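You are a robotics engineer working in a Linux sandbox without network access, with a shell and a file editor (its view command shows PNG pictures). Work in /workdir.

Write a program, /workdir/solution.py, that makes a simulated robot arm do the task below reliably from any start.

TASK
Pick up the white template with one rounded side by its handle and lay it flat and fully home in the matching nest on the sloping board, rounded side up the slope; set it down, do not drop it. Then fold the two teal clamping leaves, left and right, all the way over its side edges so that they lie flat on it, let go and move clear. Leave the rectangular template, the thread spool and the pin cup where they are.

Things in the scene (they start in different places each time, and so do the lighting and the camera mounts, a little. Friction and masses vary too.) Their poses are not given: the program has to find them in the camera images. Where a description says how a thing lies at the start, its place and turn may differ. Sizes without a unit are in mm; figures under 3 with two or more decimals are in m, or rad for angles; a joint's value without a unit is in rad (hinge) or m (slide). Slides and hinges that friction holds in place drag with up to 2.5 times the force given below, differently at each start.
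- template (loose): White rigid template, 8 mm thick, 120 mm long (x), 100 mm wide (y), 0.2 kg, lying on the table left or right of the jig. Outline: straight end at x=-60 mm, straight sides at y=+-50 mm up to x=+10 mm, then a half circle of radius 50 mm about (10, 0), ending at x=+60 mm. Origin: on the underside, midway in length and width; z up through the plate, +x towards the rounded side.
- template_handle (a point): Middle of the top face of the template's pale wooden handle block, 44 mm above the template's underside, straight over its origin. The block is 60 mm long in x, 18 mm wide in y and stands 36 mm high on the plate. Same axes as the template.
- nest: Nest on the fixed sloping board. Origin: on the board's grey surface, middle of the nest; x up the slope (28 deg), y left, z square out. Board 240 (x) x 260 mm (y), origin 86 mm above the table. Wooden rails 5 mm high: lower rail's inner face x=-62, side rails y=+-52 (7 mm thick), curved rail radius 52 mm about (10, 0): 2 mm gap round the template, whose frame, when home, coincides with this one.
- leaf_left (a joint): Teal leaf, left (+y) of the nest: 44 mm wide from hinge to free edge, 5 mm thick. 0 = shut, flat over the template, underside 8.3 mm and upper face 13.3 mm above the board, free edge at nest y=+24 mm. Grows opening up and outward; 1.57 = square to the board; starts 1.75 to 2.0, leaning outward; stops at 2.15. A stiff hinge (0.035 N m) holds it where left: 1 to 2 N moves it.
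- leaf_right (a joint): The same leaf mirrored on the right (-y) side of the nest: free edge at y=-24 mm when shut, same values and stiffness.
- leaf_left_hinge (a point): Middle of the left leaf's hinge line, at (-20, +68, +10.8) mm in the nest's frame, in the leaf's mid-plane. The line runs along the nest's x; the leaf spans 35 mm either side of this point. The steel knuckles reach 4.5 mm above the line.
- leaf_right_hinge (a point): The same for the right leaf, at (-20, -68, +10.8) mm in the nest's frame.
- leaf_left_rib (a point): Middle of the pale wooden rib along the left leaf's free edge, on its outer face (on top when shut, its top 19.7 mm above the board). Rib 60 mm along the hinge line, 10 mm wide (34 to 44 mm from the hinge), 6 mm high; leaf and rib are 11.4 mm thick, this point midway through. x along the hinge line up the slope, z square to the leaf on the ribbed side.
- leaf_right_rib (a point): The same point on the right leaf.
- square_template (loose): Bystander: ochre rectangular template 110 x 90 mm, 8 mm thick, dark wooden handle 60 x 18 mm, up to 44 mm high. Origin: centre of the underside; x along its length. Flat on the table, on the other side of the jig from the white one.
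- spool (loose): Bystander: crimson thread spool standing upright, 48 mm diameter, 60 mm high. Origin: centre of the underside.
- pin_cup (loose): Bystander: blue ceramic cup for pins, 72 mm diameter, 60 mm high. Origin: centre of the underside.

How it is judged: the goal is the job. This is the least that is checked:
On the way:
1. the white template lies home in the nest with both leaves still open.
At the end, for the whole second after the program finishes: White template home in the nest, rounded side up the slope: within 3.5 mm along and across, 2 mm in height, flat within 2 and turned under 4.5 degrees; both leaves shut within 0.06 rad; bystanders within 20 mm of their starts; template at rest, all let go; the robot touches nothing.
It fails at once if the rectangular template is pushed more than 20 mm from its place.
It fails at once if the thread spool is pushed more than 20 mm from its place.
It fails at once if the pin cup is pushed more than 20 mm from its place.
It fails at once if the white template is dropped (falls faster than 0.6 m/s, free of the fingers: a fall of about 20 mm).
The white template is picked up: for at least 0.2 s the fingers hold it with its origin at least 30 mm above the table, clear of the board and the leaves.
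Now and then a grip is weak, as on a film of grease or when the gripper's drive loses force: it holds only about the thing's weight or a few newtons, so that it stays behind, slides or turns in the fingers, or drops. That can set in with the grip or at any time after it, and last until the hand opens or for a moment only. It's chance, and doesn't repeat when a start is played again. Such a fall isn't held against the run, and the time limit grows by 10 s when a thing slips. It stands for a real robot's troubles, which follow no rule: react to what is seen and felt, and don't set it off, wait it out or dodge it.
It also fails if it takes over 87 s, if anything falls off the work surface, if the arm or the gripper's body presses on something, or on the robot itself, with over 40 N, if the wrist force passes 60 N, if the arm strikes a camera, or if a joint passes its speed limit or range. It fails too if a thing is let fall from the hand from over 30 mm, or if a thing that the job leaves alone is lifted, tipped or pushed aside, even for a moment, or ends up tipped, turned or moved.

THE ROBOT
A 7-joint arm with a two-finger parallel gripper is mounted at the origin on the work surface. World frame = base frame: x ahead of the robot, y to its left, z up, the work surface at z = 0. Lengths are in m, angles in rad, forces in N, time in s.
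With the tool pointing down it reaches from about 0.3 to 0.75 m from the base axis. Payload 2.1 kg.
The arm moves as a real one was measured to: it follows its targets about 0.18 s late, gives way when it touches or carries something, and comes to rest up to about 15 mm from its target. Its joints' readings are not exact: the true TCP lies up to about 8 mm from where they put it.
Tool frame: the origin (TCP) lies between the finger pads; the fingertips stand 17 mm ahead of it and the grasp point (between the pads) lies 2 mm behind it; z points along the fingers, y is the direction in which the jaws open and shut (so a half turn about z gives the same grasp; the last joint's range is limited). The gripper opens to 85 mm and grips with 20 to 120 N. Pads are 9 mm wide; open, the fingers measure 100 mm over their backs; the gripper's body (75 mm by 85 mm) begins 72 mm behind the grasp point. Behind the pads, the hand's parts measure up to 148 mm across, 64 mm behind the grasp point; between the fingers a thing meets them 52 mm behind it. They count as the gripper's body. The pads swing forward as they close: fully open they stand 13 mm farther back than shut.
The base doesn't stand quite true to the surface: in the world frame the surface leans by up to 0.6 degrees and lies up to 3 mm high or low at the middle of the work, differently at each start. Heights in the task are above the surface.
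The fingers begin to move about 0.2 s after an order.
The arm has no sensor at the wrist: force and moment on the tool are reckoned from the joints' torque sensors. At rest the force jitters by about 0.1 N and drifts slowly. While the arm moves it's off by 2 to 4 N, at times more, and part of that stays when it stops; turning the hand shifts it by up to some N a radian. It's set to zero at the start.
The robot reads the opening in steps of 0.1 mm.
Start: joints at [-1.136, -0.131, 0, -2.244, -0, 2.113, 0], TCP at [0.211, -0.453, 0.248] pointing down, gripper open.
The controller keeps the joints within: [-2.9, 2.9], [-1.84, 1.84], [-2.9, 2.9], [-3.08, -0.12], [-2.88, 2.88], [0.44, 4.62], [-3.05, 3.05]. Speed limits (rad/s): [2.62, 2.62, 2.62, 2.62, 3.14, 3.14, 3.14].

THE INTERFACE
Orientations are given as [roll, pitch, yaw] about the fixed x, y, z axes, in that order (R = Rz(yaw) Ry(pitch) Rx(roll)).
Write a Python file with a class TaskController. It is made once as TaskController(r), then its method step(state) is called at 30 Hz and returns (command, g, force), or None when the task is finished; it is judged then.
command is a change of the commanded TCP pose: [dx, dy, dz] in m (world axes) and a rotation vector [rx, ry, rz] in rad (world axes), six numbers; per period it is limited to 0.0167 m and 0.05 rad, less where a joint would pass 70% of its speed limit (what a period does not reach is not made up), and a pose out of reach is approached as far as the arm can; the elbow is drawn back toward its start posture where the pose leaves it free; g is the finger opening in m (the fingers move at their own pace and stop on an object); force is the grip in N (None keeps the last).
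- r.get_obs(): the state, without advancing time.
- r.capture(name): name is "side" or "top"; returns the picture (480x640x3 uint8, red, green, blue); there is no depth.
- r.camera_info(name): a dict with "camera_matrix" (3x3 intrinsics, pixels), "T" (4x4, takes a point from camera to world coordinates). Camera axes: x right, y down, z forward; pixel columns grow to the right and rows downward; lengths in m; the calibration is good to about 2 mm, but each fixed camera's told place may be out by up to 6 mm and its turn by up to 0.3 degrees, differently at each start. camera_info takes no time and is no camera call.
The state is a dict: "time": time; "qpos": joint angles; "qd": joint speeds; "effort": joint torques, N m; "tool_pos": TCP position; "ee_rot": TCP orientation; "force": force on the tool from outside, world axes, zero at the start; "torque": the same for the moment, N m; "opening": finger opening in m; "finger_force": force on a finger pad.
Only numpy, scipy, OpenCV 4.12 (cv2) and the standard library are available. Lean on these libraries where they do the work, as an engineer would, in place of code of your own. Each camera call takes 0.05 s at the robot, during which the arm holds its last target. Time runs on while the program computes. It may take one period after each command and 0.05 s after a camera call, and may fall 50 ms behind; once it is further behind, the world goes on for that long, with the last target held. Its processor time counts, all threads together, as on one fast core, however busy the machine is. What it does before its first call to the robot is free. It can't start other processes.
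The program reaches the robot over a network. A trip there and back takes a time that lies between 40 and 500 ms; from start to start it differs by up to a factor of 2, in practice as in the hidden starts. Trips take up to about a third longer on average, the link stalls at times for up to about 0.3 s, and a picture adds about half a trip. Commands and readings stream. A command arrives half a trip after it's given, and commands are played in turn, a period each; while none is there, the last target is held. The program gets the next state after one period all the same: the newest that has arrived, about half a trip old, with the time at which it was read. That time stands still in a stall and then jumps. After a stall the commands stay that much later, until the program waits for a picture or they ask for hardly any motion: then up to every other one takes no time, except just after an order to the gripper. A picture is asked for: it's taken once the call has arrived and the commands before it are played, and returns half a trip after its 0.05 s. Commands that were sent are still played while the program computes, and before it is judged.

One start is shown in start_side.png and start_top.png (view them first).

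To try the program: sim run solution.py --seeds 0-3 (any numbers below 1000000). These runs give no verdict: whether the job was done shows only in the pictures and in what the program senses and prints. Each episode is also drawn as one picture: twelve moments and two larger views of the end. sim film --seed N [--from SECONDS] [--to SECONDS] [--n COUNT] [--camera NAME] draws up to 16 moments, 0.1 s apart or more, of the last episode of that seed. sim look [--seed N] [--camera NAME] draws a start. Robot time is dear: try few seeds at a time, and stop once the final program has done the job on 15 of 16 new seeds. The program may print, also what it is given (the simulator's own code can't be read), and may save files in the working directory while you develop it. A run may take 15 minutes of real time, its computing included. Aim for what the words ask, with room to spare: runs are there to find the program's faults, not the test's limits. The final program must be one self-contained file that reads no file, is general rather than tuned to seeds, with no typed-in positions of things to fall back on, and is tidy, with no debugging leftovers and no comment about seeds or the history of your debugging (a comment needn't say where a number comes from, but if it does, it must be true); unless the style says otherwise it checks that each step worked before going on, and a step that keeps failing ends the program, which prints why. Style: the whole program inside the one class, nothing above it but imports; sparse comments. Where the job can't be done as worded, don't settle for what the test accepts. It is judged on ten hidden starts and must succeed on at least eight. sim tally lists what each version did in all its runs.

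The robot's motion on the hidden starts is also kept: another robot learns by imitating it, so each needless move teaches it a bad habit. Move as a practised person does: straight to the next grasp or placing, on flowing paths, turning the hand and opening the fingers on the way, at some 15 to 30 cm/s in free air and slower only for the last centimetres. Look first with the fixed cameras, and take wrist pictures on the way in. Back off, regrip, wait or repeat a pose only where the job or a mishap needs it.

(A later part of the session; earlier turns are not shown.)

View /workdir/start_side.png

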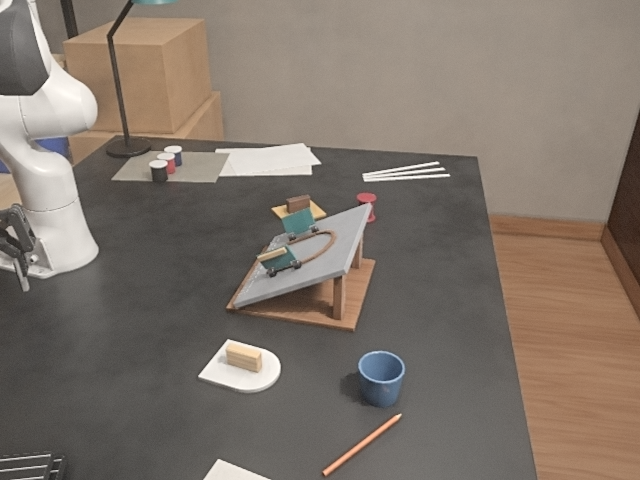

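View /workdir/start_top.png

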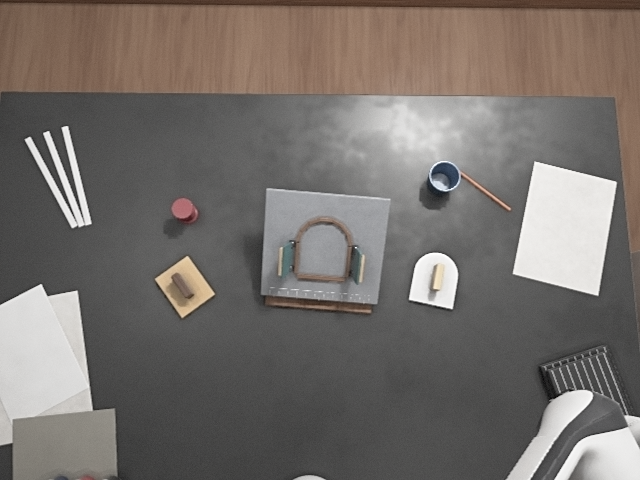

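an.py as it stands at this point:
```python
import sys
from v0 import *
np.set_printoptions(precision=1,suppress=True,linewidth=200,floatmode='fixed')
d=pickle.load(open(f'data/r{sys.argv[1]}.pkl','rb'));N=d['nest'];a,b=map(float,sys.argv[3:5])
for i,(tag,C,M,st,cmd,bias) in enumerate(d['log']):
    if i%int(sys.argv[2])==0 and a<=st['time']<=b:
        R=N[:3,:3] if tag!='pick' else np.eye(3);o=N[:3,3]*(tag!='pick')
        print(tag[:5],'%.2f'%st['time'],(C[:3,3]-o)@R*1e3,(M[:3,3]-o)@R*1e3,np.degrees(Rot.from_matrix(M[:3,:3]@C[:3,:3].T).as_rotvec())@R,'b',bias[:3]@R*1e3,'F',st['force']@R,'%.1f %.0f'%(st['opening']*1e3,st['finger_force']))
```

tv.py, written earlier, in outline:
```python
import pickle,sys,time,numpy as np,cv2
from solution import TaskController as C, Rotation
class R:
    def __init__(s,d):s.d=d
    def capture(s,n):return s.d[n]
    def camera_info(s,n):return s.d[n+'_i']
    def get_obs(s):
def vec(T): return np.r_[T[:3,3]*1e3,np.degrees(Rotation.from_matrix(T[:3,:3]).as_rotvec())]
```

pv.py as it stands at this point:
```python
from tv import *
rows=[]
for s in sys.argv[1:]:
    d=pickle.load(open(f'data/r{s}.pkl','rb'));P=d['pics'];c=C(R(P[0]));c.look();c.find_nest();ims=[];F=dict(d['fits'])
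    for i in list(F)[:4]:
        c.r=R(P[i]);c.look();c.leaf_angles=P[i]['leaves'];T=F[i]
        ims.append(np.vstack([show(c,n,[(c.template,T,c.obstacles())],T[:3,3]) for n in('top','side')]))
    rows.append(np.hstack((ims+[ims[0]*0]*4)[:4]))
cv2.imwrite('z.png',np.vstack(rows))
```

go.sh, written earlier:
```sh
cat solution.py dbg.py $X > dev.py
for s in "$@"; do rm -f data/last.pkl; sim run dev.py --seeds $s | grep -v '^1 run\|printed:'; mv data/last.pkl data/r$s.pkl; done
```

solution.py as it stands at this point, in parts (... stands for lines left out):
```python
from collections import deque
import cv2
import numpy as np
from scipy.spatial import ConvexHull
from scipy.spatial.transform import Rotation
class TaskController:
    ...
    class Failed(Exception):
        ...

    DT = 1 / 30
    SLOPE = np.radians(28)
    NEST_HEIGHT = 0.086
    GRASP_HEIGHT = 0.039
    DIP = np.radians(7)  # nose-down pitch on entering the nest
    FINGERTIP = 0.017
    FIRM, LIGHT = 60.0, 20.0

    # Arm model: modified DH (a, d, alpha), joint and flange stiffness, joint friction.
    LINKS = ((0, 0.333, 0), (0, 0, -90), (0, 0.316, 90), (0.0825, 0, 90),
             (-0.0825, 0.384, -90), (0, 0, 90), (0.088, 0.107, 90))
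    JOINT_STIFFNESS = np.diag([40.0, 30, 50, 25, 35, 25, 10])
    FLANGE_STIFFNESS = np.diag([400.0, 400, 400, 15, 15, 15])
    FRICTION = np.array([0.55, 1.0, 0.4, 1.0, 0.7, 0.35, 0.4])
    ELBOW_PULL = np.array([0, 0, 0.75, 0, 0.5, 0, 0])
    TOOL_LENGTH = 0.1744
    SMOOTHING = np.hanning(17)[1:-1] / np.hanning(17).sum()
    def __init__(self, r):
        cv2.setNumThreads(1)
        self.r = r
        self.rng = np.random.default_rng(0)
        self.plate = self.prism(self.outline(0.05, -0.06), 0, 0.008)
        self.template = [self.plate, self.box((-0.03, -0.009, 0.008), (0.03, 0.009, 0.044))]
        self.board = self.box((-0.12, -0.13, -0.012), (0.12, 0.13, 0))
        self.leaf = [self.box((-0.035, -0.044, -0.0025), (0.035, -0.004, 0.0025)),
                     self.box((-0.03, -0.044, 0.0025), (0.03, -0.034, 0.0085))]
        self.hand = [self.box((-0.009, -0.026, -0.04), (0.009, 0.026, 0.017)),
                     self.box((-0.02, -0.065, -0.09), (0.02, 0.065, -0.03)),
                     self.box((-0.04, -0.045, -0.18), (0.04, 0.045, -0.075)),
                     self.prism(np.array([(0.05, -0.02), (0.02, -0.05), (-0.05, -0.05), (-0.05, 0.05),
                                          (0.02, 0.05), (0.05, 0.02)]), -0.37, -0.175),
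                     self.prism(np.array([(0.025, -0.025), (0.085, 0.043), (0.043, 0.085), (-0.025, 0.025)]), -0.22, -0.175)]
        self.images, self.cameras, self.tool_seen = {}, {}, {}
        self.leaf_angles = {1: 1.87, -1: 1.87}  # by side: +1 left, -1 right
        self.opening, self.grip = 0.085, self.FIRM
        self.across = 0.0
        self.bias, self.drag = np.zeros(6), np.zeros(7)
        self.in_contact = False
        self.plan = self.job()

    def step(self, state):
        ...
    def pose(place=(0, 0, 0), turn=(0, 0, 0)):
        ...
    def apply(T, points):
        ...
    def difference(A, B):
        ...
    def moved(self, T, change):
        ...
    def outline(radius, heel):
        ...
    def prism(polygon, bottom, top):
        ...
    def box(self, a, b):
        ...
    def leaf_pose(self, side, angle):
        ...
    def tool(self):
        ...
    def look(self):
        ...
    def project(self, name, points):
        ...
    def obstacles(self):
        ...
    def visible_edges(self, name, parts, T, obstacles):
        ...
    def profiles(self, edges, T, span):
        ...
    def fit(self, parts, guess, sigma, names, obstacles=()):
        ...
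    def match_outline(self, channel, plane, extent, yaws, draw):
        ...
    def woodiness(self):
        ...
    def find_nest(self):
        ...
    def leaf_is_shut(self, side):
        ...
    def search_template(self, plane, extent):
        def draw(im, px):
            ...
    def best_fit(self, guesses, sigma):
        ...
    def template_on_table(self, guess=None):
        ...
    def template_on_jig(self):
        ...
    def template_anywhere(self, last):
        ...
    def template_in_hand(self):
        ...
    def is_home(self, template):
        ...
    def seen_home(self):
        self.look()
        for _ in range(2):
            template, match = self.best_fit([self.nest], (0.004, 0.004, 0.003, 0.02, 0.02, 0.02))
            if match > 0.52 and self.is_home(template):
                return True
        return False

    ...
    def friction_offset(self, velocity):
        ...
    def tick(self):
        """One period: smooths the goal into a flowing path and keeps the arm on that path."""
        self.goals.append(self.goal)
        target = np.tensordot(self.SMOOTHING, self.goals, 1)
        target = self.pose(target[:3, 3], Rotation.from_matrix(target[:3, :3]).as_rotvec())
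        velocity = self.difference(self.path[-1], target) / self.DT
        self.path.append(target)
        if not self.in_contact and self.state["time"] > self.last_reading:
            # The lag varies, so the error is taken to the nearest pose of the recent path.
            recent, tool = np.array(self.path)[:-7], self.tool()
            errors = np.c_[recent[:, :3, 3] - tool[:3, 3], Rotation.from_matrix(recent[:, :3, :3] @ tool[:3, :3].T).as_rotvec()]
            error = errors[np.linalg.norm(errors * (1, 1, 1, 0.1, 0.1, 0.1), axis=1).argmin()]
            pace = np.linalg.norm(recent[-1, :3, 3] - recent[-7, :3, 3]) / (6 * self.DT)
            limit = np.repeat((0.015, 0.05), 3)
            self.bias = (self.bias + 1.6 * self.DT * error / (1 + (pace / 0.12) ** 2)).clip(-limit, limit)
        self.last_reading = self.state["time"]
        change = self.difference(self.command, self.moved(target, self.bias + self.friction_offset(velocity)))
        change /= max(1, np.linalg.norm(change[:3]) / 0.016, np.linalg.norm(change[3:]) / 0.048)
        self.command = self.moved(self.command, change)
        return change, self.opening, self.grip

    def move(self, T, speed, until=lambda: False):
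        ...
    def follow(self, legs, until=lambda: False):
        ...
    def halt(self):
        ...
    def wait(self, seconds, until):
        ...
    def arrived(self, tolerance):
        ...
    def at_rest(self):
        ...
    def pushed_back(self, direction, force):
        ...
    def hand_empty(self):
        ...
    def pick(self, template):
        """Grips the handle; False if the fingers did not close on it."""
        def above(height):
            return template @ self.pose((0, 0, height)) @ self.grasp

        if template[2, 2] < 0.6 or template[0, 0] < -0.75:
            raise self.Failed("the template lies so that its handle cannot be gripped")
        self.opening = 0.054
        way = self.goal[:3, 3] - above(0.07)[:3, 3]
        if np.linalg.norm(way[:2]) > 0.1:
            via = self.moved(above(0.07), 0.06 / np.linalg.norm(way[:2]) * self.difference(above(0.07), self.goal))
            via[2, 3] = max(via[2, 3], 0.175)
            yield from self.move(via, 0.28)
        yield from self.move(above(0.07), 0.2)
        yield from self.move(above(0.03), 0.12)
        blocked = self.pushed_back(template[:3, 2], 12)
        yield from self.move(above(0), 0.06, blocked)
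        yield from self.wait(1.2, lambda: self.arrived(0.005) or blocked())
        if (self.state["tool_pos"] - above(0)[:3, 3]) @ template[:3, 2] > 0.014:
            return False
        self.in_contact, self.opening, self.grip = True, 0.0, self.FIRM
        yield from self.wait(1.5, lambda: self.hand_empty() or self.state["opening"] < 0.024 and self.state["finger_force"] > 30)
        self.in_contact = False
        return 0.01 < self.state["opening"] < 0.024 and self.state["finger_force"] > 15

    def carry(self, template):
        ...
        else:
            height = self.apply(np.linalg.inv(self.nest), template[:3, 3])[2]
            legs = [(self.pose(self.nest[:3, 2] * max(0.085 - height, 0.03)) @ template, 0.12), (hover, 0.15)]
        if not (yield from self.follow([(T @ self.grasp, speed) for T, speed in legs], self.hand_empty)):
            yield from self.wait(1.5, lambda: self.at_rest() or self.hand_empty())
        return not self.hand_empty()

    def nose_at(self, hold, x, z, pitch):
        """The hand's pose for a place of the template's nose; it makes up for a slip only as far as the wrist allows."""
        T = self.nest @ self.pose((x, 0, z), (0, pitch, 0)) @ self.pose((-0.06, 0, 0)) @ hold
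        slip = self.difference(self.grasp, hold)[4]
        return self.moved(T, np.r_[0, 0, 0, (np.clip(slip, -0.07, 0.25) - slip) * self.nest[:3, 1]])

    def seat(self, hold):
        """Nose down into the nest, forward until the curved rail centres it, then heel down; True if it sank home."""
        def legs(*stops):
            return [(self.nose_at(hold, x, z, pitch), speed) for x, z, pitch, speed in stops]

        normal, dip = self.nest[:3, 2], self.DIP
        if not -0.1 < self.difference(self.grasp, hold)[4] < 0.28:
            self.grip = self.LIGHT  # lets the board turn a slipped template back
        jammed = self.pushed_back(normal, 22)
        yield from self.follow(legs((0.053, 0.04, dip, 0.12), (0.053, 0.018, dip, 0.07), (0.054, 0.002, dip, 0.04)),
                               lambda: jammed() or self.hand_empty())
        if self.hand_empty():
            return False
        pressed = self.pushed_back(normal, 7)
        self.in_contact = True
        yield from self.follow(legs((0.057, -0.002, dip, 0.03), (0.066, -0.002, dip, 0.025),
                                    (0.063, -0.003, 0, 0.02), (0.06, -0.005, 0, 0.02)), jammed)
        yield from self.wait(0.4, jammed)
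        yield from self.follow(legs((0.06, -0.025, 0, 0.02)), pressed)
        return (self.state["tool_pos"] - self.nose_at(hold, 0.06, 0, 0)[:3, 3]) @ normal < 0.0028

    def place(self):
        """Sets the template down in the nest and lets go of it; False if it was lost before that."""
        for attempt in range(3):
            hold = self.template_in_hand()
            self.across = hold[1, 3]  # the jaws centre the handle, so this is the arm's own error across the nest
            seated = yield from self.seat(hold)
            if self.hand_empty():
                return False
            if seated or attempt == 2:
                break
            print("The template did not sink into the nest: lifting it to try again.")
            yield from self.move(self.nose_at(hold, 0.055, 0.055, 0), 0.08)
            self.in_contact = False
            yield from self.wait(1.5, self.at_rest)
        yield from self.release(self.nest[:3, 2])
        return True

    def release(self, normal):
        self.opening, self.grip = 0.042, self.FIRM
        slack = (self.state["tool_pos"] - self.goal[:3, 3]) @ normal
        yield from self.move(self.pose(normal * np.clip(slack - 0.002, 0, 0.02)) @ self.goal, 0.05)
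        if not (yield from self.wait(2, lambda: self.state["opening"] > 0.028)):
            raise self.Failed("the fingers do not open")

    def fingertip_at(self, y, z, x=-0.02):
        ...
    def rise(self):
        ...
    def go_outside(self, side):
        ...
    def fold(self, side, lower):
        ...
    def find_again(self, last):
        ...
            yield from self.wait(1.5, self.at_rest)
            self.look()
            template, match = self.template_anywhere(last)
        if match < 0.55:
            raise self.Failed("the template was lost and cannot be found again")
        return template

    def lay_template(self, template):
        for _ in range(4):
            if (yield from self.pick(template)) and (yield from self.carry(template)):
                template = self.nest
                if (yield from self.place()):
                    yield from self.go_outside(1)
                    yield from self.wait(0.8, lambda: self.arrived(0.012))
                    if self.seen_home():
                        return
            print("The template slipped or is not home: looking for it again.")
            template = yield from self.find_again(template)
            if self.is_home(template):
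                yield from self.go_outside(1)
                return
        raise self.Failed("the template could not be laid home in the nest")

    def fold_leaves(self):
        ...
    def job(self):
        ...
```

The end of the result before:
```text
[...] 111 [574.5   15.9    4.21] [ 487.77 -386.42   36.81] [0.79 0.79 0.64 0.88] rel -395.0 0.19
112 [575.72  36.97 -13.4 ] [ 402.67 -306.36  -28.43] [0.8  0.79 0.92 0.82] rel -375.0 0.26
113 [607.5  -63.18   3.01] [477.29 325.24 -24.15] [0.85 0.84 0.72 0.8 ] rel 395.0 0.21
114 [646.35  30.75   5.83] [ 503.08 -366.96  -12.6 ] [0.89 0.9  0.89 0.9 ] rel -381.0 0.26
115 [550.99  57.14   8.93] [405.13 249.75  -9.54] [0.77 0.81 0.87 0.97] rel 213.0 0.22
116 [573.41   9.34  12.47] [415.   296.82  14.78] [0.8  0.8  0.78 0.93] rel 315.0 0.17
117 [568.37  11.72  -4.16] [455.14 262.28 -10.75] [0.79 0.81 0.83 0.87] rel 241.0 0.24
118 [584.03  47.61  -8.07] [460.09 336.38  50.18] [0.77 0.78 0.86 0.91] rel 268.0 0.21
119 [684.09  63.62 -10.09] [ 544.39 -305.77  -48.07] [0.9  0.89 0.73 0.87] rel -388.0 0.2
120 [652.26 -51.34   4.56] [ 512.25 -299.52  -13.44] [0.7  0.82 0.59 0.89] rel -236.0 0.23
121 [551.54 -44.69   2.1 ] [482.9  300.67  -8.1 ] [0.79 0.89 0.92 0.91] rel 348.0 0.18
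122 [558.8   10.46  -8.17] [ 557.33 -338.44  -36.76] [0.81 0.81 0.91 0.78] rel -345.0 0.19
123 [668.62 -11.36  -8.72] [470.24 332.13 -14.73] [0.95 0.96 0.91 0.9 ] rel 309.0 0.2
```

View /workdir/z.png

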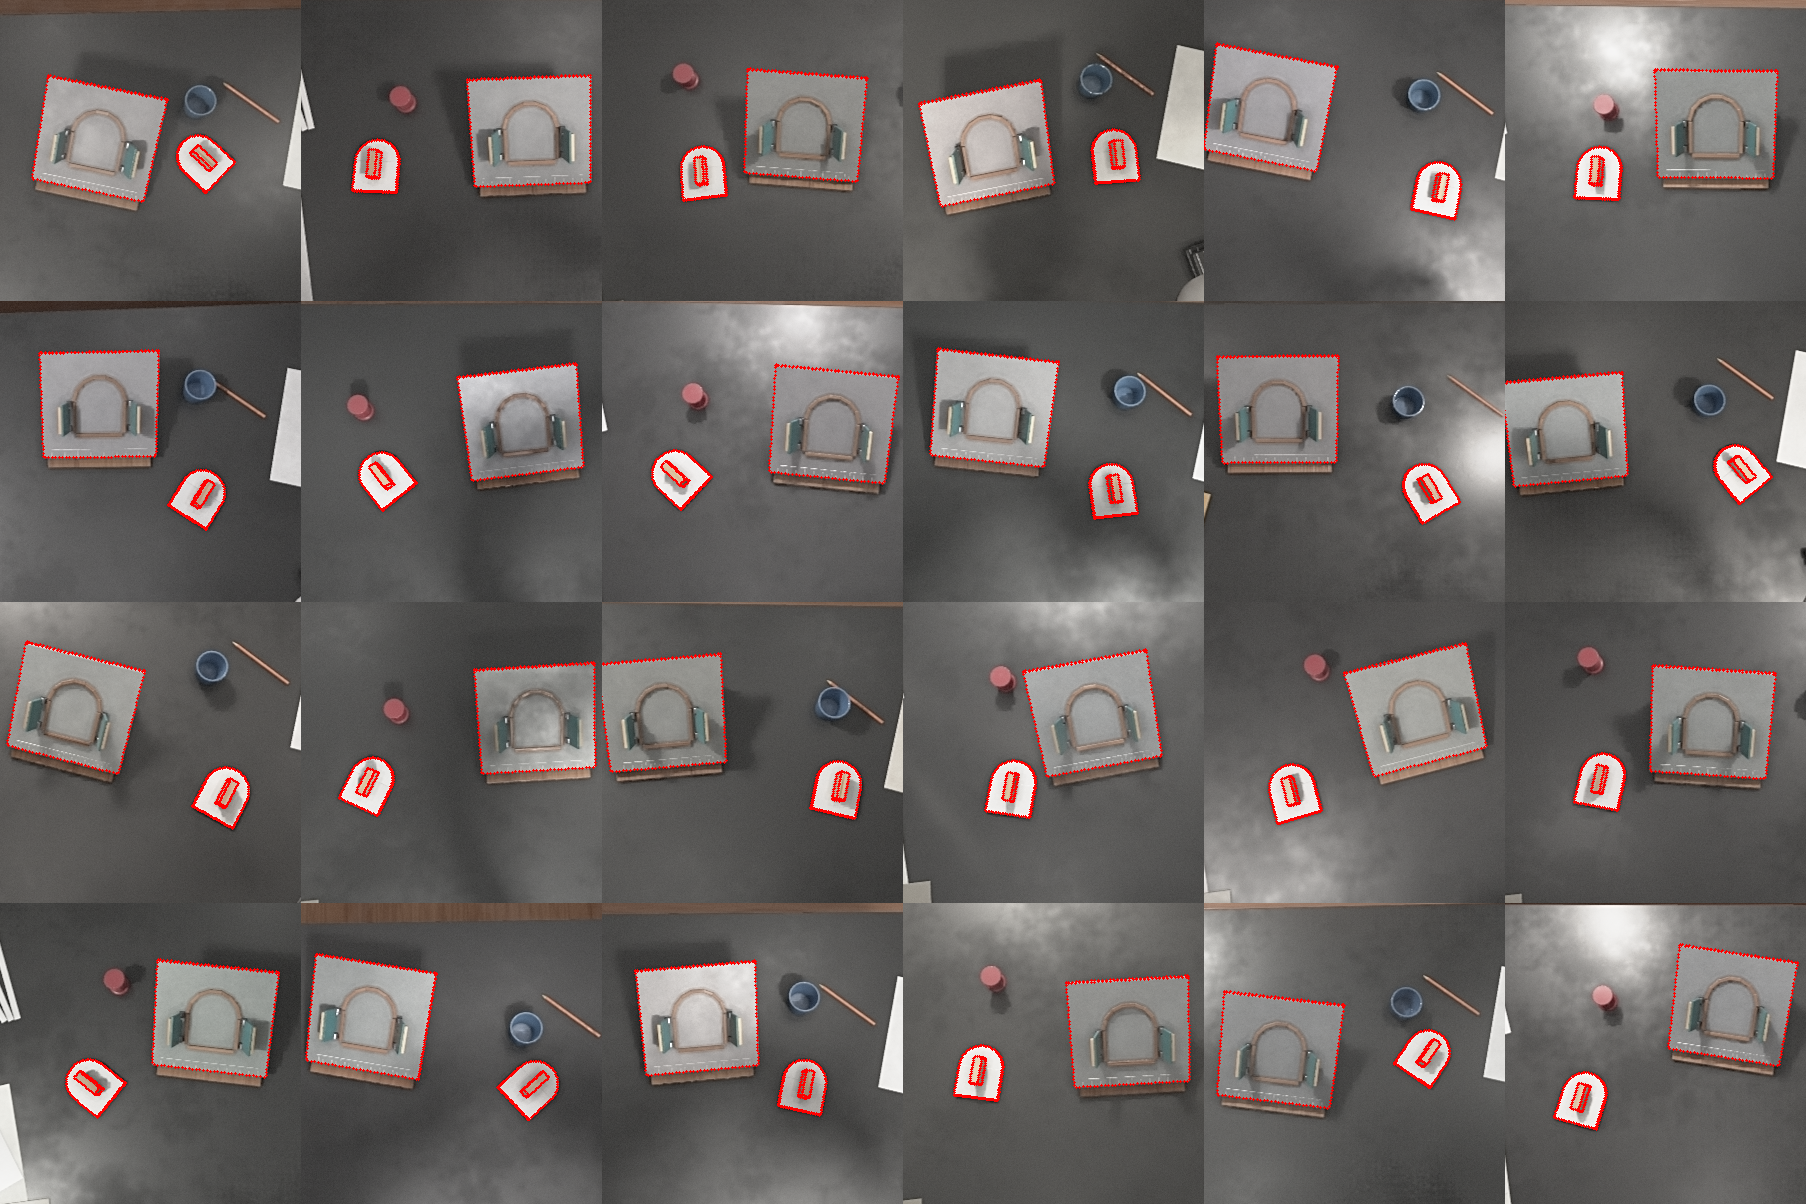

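```bash
cd /workdir; python - <<'E'
s=open('solution.py').read()
def rep(a,b):
    global s
    assert a in s,a
    s=s.replace(a,b)
def block(a,b,t):
    global s
    i=s.index(a);j=s.index(b,i) if b else len(s);s=s[:i]+t+s[j:]
rep("    FIRM, LIGHT = 60.0, 20.0\n","    GRIP = 60.0\n")
rep("self.opening, self.grip = 0.085, self.FIRM","self.opening = 0.085")
rep("self.opening, self.grip = 0.042, self.FIRM","self.opening = 0.042")
rep("self.in_contact, self.opening, self.grip = True, 0.0, self.FIRM","self.in_contact, self.opening = True, 0.0")
rep("self.opening, self.grip","self.opening, self.GRIP")
rep("match > 0.52 and","match > 0.55 and")
block("    def nose_at(","    def seat(",'''    def nose_at(self, hold, x, z, pitch):
        return self.nest @ self.pose((x, 0, z), (0, pitch, 0)) @ self.pose((-0.06, 0, 0)) @ hold

''')
block("        if not -0.1 < self.difference(self.grasp","        jammed = self.pushed_back(normal, 22)","")
block("    def place(","    def release(",'''    def place(self, free_spot):
        """Sets the template down in the nest and lets go of it; False if a slip prevented that."""
        for attempt in range(3):
            hold = self.template_in_hand()
            if self.hand_empty():
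                return False
            if not -0.1 < self.difference(self.grasp, hold)[4] < 0.35:
                print("The template has turned in the fingers more than the wrist can make up for.")
                break
            self.across = hold[1, 3]  # the jaws centre the handle, so this is the arm's own error across the nest
            seated = yield from self.seat(hold)
            if self.hand_empty():
                return False
            if seated:
                yield from self.release(self.nest[:3, 2])
                return True
            print("The template did not sink into the nest.")
            yield from self.move(self.nose_at(hold, 0.055, 0.07, 0), 0.1)
            self.in_contact = False
            yield from self.wait(1.5, self.at_rest)
        yield from self.put_back(free_spot, hold)
        return False

    def put_back(self, spot, hold):
        height = (self.goal @ np.linalg.inv(hold))[2, 3]
        legs = [(self.pose((0, 0, 0.18 - height)) @ self.goal, 0.15)]
        legs += [(self.pose((0, 0, z)) @ spot @ hold, speed) for z, speed in ((0.17, 0.25), (0.06, 0.2), (0.025, 0.08))]
        if (yield from self.follow(legs, self.hand_empty)):
            return
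        self.in_contact = True
        yield from self.move(self.pose((0, 0, -0.035)) @ spot @ hold, 0.03, self.pushed_back(spot[:3, 2], 8))
        yield from self.release(spot[:3, 2])

''')
rep("""    def lay_template(self, template):
        for _ in range(4):
            if (yield from self.pick(template)) and (yield from self.carry(template)):
                template = self.nest
                if (yield from self.place()):
                    yield from self.go_outside(1)
                    yield from self.wait(0.8, lambda: self.arrived(0.012))
                    if self.seen_home():
                        return
""","""    def lay_template(self, start):
        template = start
        for _ in range(4):
            if (yield from self.pick(template)) and (yield from self.carry(template)):
                if (yield from self.place(start)):
                    yield from self.go_outside(1)
                    yield from self.wait(0.8, lambda: self.arrived(0.012))
                    if self.seen_home():
                        return
                template = start if self.goal[2, 3] < self.NEST_HEIGHT else self.nest
""")
open('solution.py','w').write(s)
E
cat > f_off.py <<'E'
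_tih=TaskController.template_in_hand
def _t(s):
    h=_tih(s)
    if not hasattr(s,'k'): s.k=1; h=s.pose(OFF)@h
    return h
TaskController.template_in_hand=_t
E
echo "TURN=0.45" > p.py; X="p.py f_turn.py" bash go.sh 9
echo "OFF=(0,0.005,0)" > p.py; X="p.py f_off.py" bash go.sh 2
echo "OFF=(0,-0.011,0)" > p.py; X="p.py f_off.py" bash go.sh 119
```

```text
seed 9: ran (41.64 s, 0.97 s of it while the program computed)
  peaks (forces smoothed over 0.04 s; joint_speed as a share of its limit): {'wrist_N': 15.03, 'joint_speed': 0.47}
    0.4   table [ 545.8 -280.9   -0.1   -0.0    0.0   54.4] 0.89
    4.9 pick True [ 0.1  1.7 -1.4 -0.1 -0.0  0.4] 0.01606 43
    7.9 carry True 0.01533 60
    8.4   fit 1 [-38.0  -2.3  74.6  -0.1   3.2   0.1] 0.43
    8.4   fit 9 [-39.2  -2.2  82.8   0.1  25.5   0.1] 0.89
    8.4   fit 2 [-39.2  -2.1  82.8   0.2  25.3   0.1] 0.89
    The template has turned in the fingers more than the wrist can make up for.
    The template slipped or is not home: looking for it again.
    14.8   table [ 553.9 -277.5   -0.1   -0.0    0.0   52.4] 0.61
    14.8   table [ 653.3   70.5    0.0    0.0    0.0 -176.8] 0.15
    14.8   fit 5 [ 74.9  73.8  18.9 -19.2  21.9  93.2] 0.30
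    14.8   fit 2 [ 74.7  73.7  18.6 -19.6  22.0  93.5] 0.41
    19.0   table [ 554.3 -277.7   -0.1   -0.1    0.0   54.5] 0.90
    19.0 find_again [ 554.3 -277.7   -0.1   -0.1    0.0   54.5] 0.05402 0
    23.1 pick True [-1.8  0.2 -1.6 -0.0  0.2  1.0] 0.016205999999999998 49
    25.8 carry True 0.015768 60
    26.3   fit 1 [-17.1   0.2  82.6   0.1  -0.5  -0.0] 0.81
    29.8 seat True hold [-3.5  4.9  0.4  0.2  1.0 -0.0] fk [ 1.9  1.1 -1.1  0.2 -0.2 -0.5] [-3.6  2.6  6.4]
    32.2   fit 1 [-2.3  0.1 -0.1  0.6  0.3  0.0] 0.75
    34.4 fold True [-22.2  31.5  24.3]
    37.9 fold True [-19.4 -45.4  18.2]
    40.1   fit 1 [-2.3  0.2 -0.1  0.1  0.6  0.1] 0.76
    40.1   leaf [-0.1  0.4  0.2  0.1  0.0 -0.0] 0.63
    40.1   leaf [-0.1  0.4  0.2 -0.0  0.0 -0.0] 0.62
    40.1   leaf [ 0.2 -0.0 -0.1 -0.1  0.0  0.0] 0.68
    40.1   leaf [ 0.2  0.0 -0.0 -0.1  0.0  0.0] 0.70
    Done: the template is home and both leaves are shut.
seed 9 drawn, picture: /workdir/pics/film_61_9.png
seed 2: ran (24.32 s, 0.35 s of it while the program computed)
  peaks (forces smoothed over 0.04 s; joint_speed as a share of its limit): {'wrist_N': 15.6, 'joint_speed': 0.32}
    0.4   table [532.7 316.4   0.1   0.0   0.0 -44.5] 0.87
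    5.8 pick True [ 1.6 -3.3 -1.6 -0.2 -0.6 -0.1] 0.015914 60
    8.5 carry True 0.015914 59
    9.0   fit 1 [-16.1   6.4  83.9   0.5  -0.8  -0.3] 0.62
    12.5 seat True hold [-3.4 -4.2  1.8  0.1  0.6 -0.0] fk [ 2.2 -3.2 -2.0 -0.1 -0.3  0.3] [-1.4 -2.4  7.1]
    14.9   fit 1 [-2.4  1.6 -0.6  0.3  0.3  0.2] 0.73
    17.3 fold True [-18.8  41.5  17.2]
    20.7 fold True [-22.5 -27.4  22.7]
    22.8   fit 1 [-2.5  1.5 -1.2 -0.2  0.2  0.3] 0.72
    22.8   leaf [-0.2  0.8 -0.1  0.7 -0.0  0.0] 0.56
    22.8   leaf [ 0.6  0.7 -0.1  5.7  0.0  0.0] 0.50
    22.8   leaf [-0.4 -0.0 -0.0  0.6  0.0 -0.0] 0.77
    22.8   leaf [-0.5  0.1 -0.0  3.0  0.0 -0.0] 0.69
    Done: the template is home and both leaves are shut.
seed 2 drawn, picture: /workdir/pics/film_62_2.png
seed 119: ran (26.13 s, 0.28 s of it while the program computed)
  peaks (forces smoothed over 0.04 s; joint_speed as a share of its limit): {'wrist_N': 13.35, 'joint_speed': 0.25}
    0.3   table [ 544.4 -305.8   -0.1    0.0    0.0  -48.1] 0.87
    3.9 pick True [-1.6 -2.3 -1.0 -0.5 -0.1 -0.2] 0.015622 60
    7.4 carry True 0.015622 60
    7.8   fit 1 [-6.4  3.1 86.3  0.2 -1.6  0.0] 0.72
    10.6 seat False hold [ 4.3 14.9  2.0  0.1  0.8 -0.0] fk [ 1.0  4.1  4.6 -0.1  0.6  0.3] [-4.6 -0.0  7.4]
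    The template did not sink into the nest.
    12.3   fit 1 [ -4.2 -11.6  69.6  -0.3   0.4   0.2] 0.70
    14.9 seat True hold [5.8 4.8 2.5 0.1 1.1 0.0] fk [3.8 1.5 0.8 0.3 0.1 0.4] [-0.5 -0.4  6.9]
    17.1   fit 1 [-2.0  0.5 -0.5  1.4  0.1 -0.5] 0.78
    19.4 fold True [-17.1  28.2  21.5]
    22.7 fold True [-24.0 -36.3  20.9]
    24.6   fit 1 [-2.0  0.6 -0.5  1.2  0.5 -0.2] 0.78
    24.6   leaf [-0.3  0.3 -0.3  0.8 -0.0 -0.0] 0.64
    24.6   leaf [-0.3  0.3 -0.2  1.3 -0.0 -0.0] 0.62
    24.6   leaf [ 0.4  0.7  0.1  0.1  0.0 -0.0] 0.71
    24.6   leaf [ 0.5  0.6  0.0  0.0  0.0 -0.0] 0.70
    Done: the template is home and both leaves are shut.
seed 119 drawn, picture: /workdir/pics/film_63_119.png
```

```bash
cd /workdir; python an.py 119 4 5.6 7.9; python - <<'E'
from tv import *
d=pickle.load(open('data/r119.pkl','rb'))
for l in d['log'][::4]:
    if 6<l[3]['time']<7.5: print(l[3]['qd'])
for s in (1,2,3,5,8,20,21,22,24):
    d=pickle.load(open(f'data/r{s}.pkl','rb'));P=d['pics'];c=C(R(P[0]));c.look();M=[];f=c.fit
    def g(*a): r=f(*a);M.append(r[1]);return r
    c.fit=g;c.find_nest();c.r=R(P[2]);c.look();o=[c.leaf_is_shut(1),c.leaf_is_shut(-1)];print(s,'open leaves:',o,np.array(M))
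E
python pv.py 2 119
```

View /workdir/z.png

```text
carry 5.62 [ -17.5 -125.9  126.1] [ -13.7 -195.7  120.5] [-0.9  5.9 -6.7] b [ 2.1 -2.8 -0.3] F [-0.6  0.7  0.4] 15.6 60
carry 5.76 [-15.4 -92.4 125.6] [ -13.8 -162.8  122.8] [-1.1  5.9 -6.7] b [ 1.9 -2.6 -0.1] F [-1.2 -0.6 -0.5] 15.6 60
carry 5.89 [-13.3 -58.8 125.0] [ -14.5 -129.3  122.0] [-1.3  5.9 -6.6] b [ 1.7 -2.5  0.0] F [0.5 1.0 0.3] 15.6 60
carry 6.03 [-11.3 -27.0 124.4] [-14.6 -96.1 120.9] [-1.3  5.8 -6.4] b [ 1.6 -2.4  0.2] F [-0.6 -0.2 -1.1] 15.6 60
carry 6.16 [-10.0  -6.2 124.1] [-14.1 -63.7 121.8] [-1.3  4.7 -5.1] b [ 1.6 -2.4  0.4] F [ 0.6  0.3 -0.8] 15.6 60
carry 6.29 [ -9.6  -0.2 124.0] [-13.4 -33.3 124.4] [-0.9  2.7 -2.6] b [ 1.7 -2.5  0.4] F [-2.6  2.4  0.2] 15.6 60
carry 6.42 [ -9.6   0.0 124.0] [-14.3 -10.0 124.7] [-0.3  1.1 -0.7] b [ 1.9 -2.5  0.4] F [0.4 1.2 0.2] 15.6 60
carry 6.56 [ -9.6   0.0 124.0] [-16.4  -0.3 122.6] [ 0.2  0.7 -0.0] b [ 2.8 -2.6  0.5] F [-0.1  1.0  0.4] 15.6 60
carry 6.69 [ -9.6   0.0 124.0] [-15.9  -0.9 121.2] [ 0.3  0.6 -0.1] b [ 4.1 -2.7  1.0] F [-0.1  1.2  0.3] 15.6 60
carry 6.83 [ -9.6   0.0 124.0] [-14.6  -3.4 120.8] [ 0.2  0.4 -0.4] b [ 5.3 -2.8  1.6] F [-0.6  1.2 -0.4] 15.6 60
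carry 6.96 [ -9.6   0.0 124.0] [-14.0  -4.2 120.7] [ 0.1  0.4 -0.4] b [ 6.3 -2.1  2.3] F [-0.7  1.5 -0.5] 15.6 60
carry 7.09 [ -9.6   0.0 124.0] [-14.0  -4.0 120.6] [ 0.1  0.3 -0.4] b [ 7.2 -1.2  3.0] F [-0.4  1.4 -0.3] 15.6 60
carry 7.22 [ -9.6   0.0 124.0] [-14.1  -3.3 120.6] [ 0.1  0.3 -0.3] b [ 8.2 -0.4  3.8] F [-0.3  1.1 -0.0] 15.6 60
carry 7.36 [ -9.6   0.0 124.0] [-14.3  -2.5 120.7] [ 0.1  0.3 -0.2] b [9.1 0.2 4.5] F [-0.5  0.6 -0.2] 15.6 60
seat 7.85 [ -9.5  -0.1 123.6] [-12.1  -0.9 123.2] [ 0.1 -0.1  0.0] b [9.8 0.4 4.8] F [-2.0 -0.0 -0.1] 15.6 60
[ 0.33 -0.    0.1  -0.15 -0.48  0.43  0.41]
[ 0.34  0.    0.06 -0.09 -0.6   0.36  0.5 ]
[ 0.33  0.04  0.   -0.02 -0.59  0.26  0.5 ]
[ 0.19  0.08 -0.   -0.   -0.3   0.16  0.28]
[ 0.09  0.05 -0.07  0.    0.01  0.07 -0.  ]
[ 0.04  0.01 -0.08 -0.    0.    0.03  0.  ]
[ 0.06  0.   -0.09 -0.    0.    0.02 -0.  ]
[ 0.09  0.   -0.09 -0.   -0.    0.01  0.  ]
[ 0.09  0.   -0.08 -0.   -0.    0.   -0.  ]
[ 0.09 -0.   -0.08 -0.   -0.    0.    0.  ]
[ 0.09 -0.   -0.08  0.    0.    0.    0.  ]
1 open leaves: [np.False_, np.False_] [0.78 0.78 0.84 0.29 0.48 0.36 0.41]
2 open leaves: [np.False_, np.False_] [0.77 0.78 0.68 0.37 0.36 0.32 0.41]
3 open leaves: [np.False_, np.False_] [0.77 0.77 0.91 0.29 0.3  0.34 0.42]
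5 open leaves: [np.False_, np.False_] [0.86 0.86 0.83 0.25 0.13 0.48 0.47]
8 open leaves: [np.False_, np.False_] [0.78 0.78 0.61 0.41 0.41 0.35 0.34]
20 open leaves: [np.False_, np.False_] [0.79 0.78 0.86 0.36 0.48 0.19 0.26]
21 open leaves: [np.False_, np.False_] [0.78 0.78 0.88 0.31 0.4  0.43 0.31]
22 open leaves: [np.False_, np.False_] [0.96 0.96 0.93 0.28 0.34 0.35 0.35]
24 open leaves: [np.False_, np.False_] [0.78 0.82 0.83 0.41 0.43 0.4  0.35]
```

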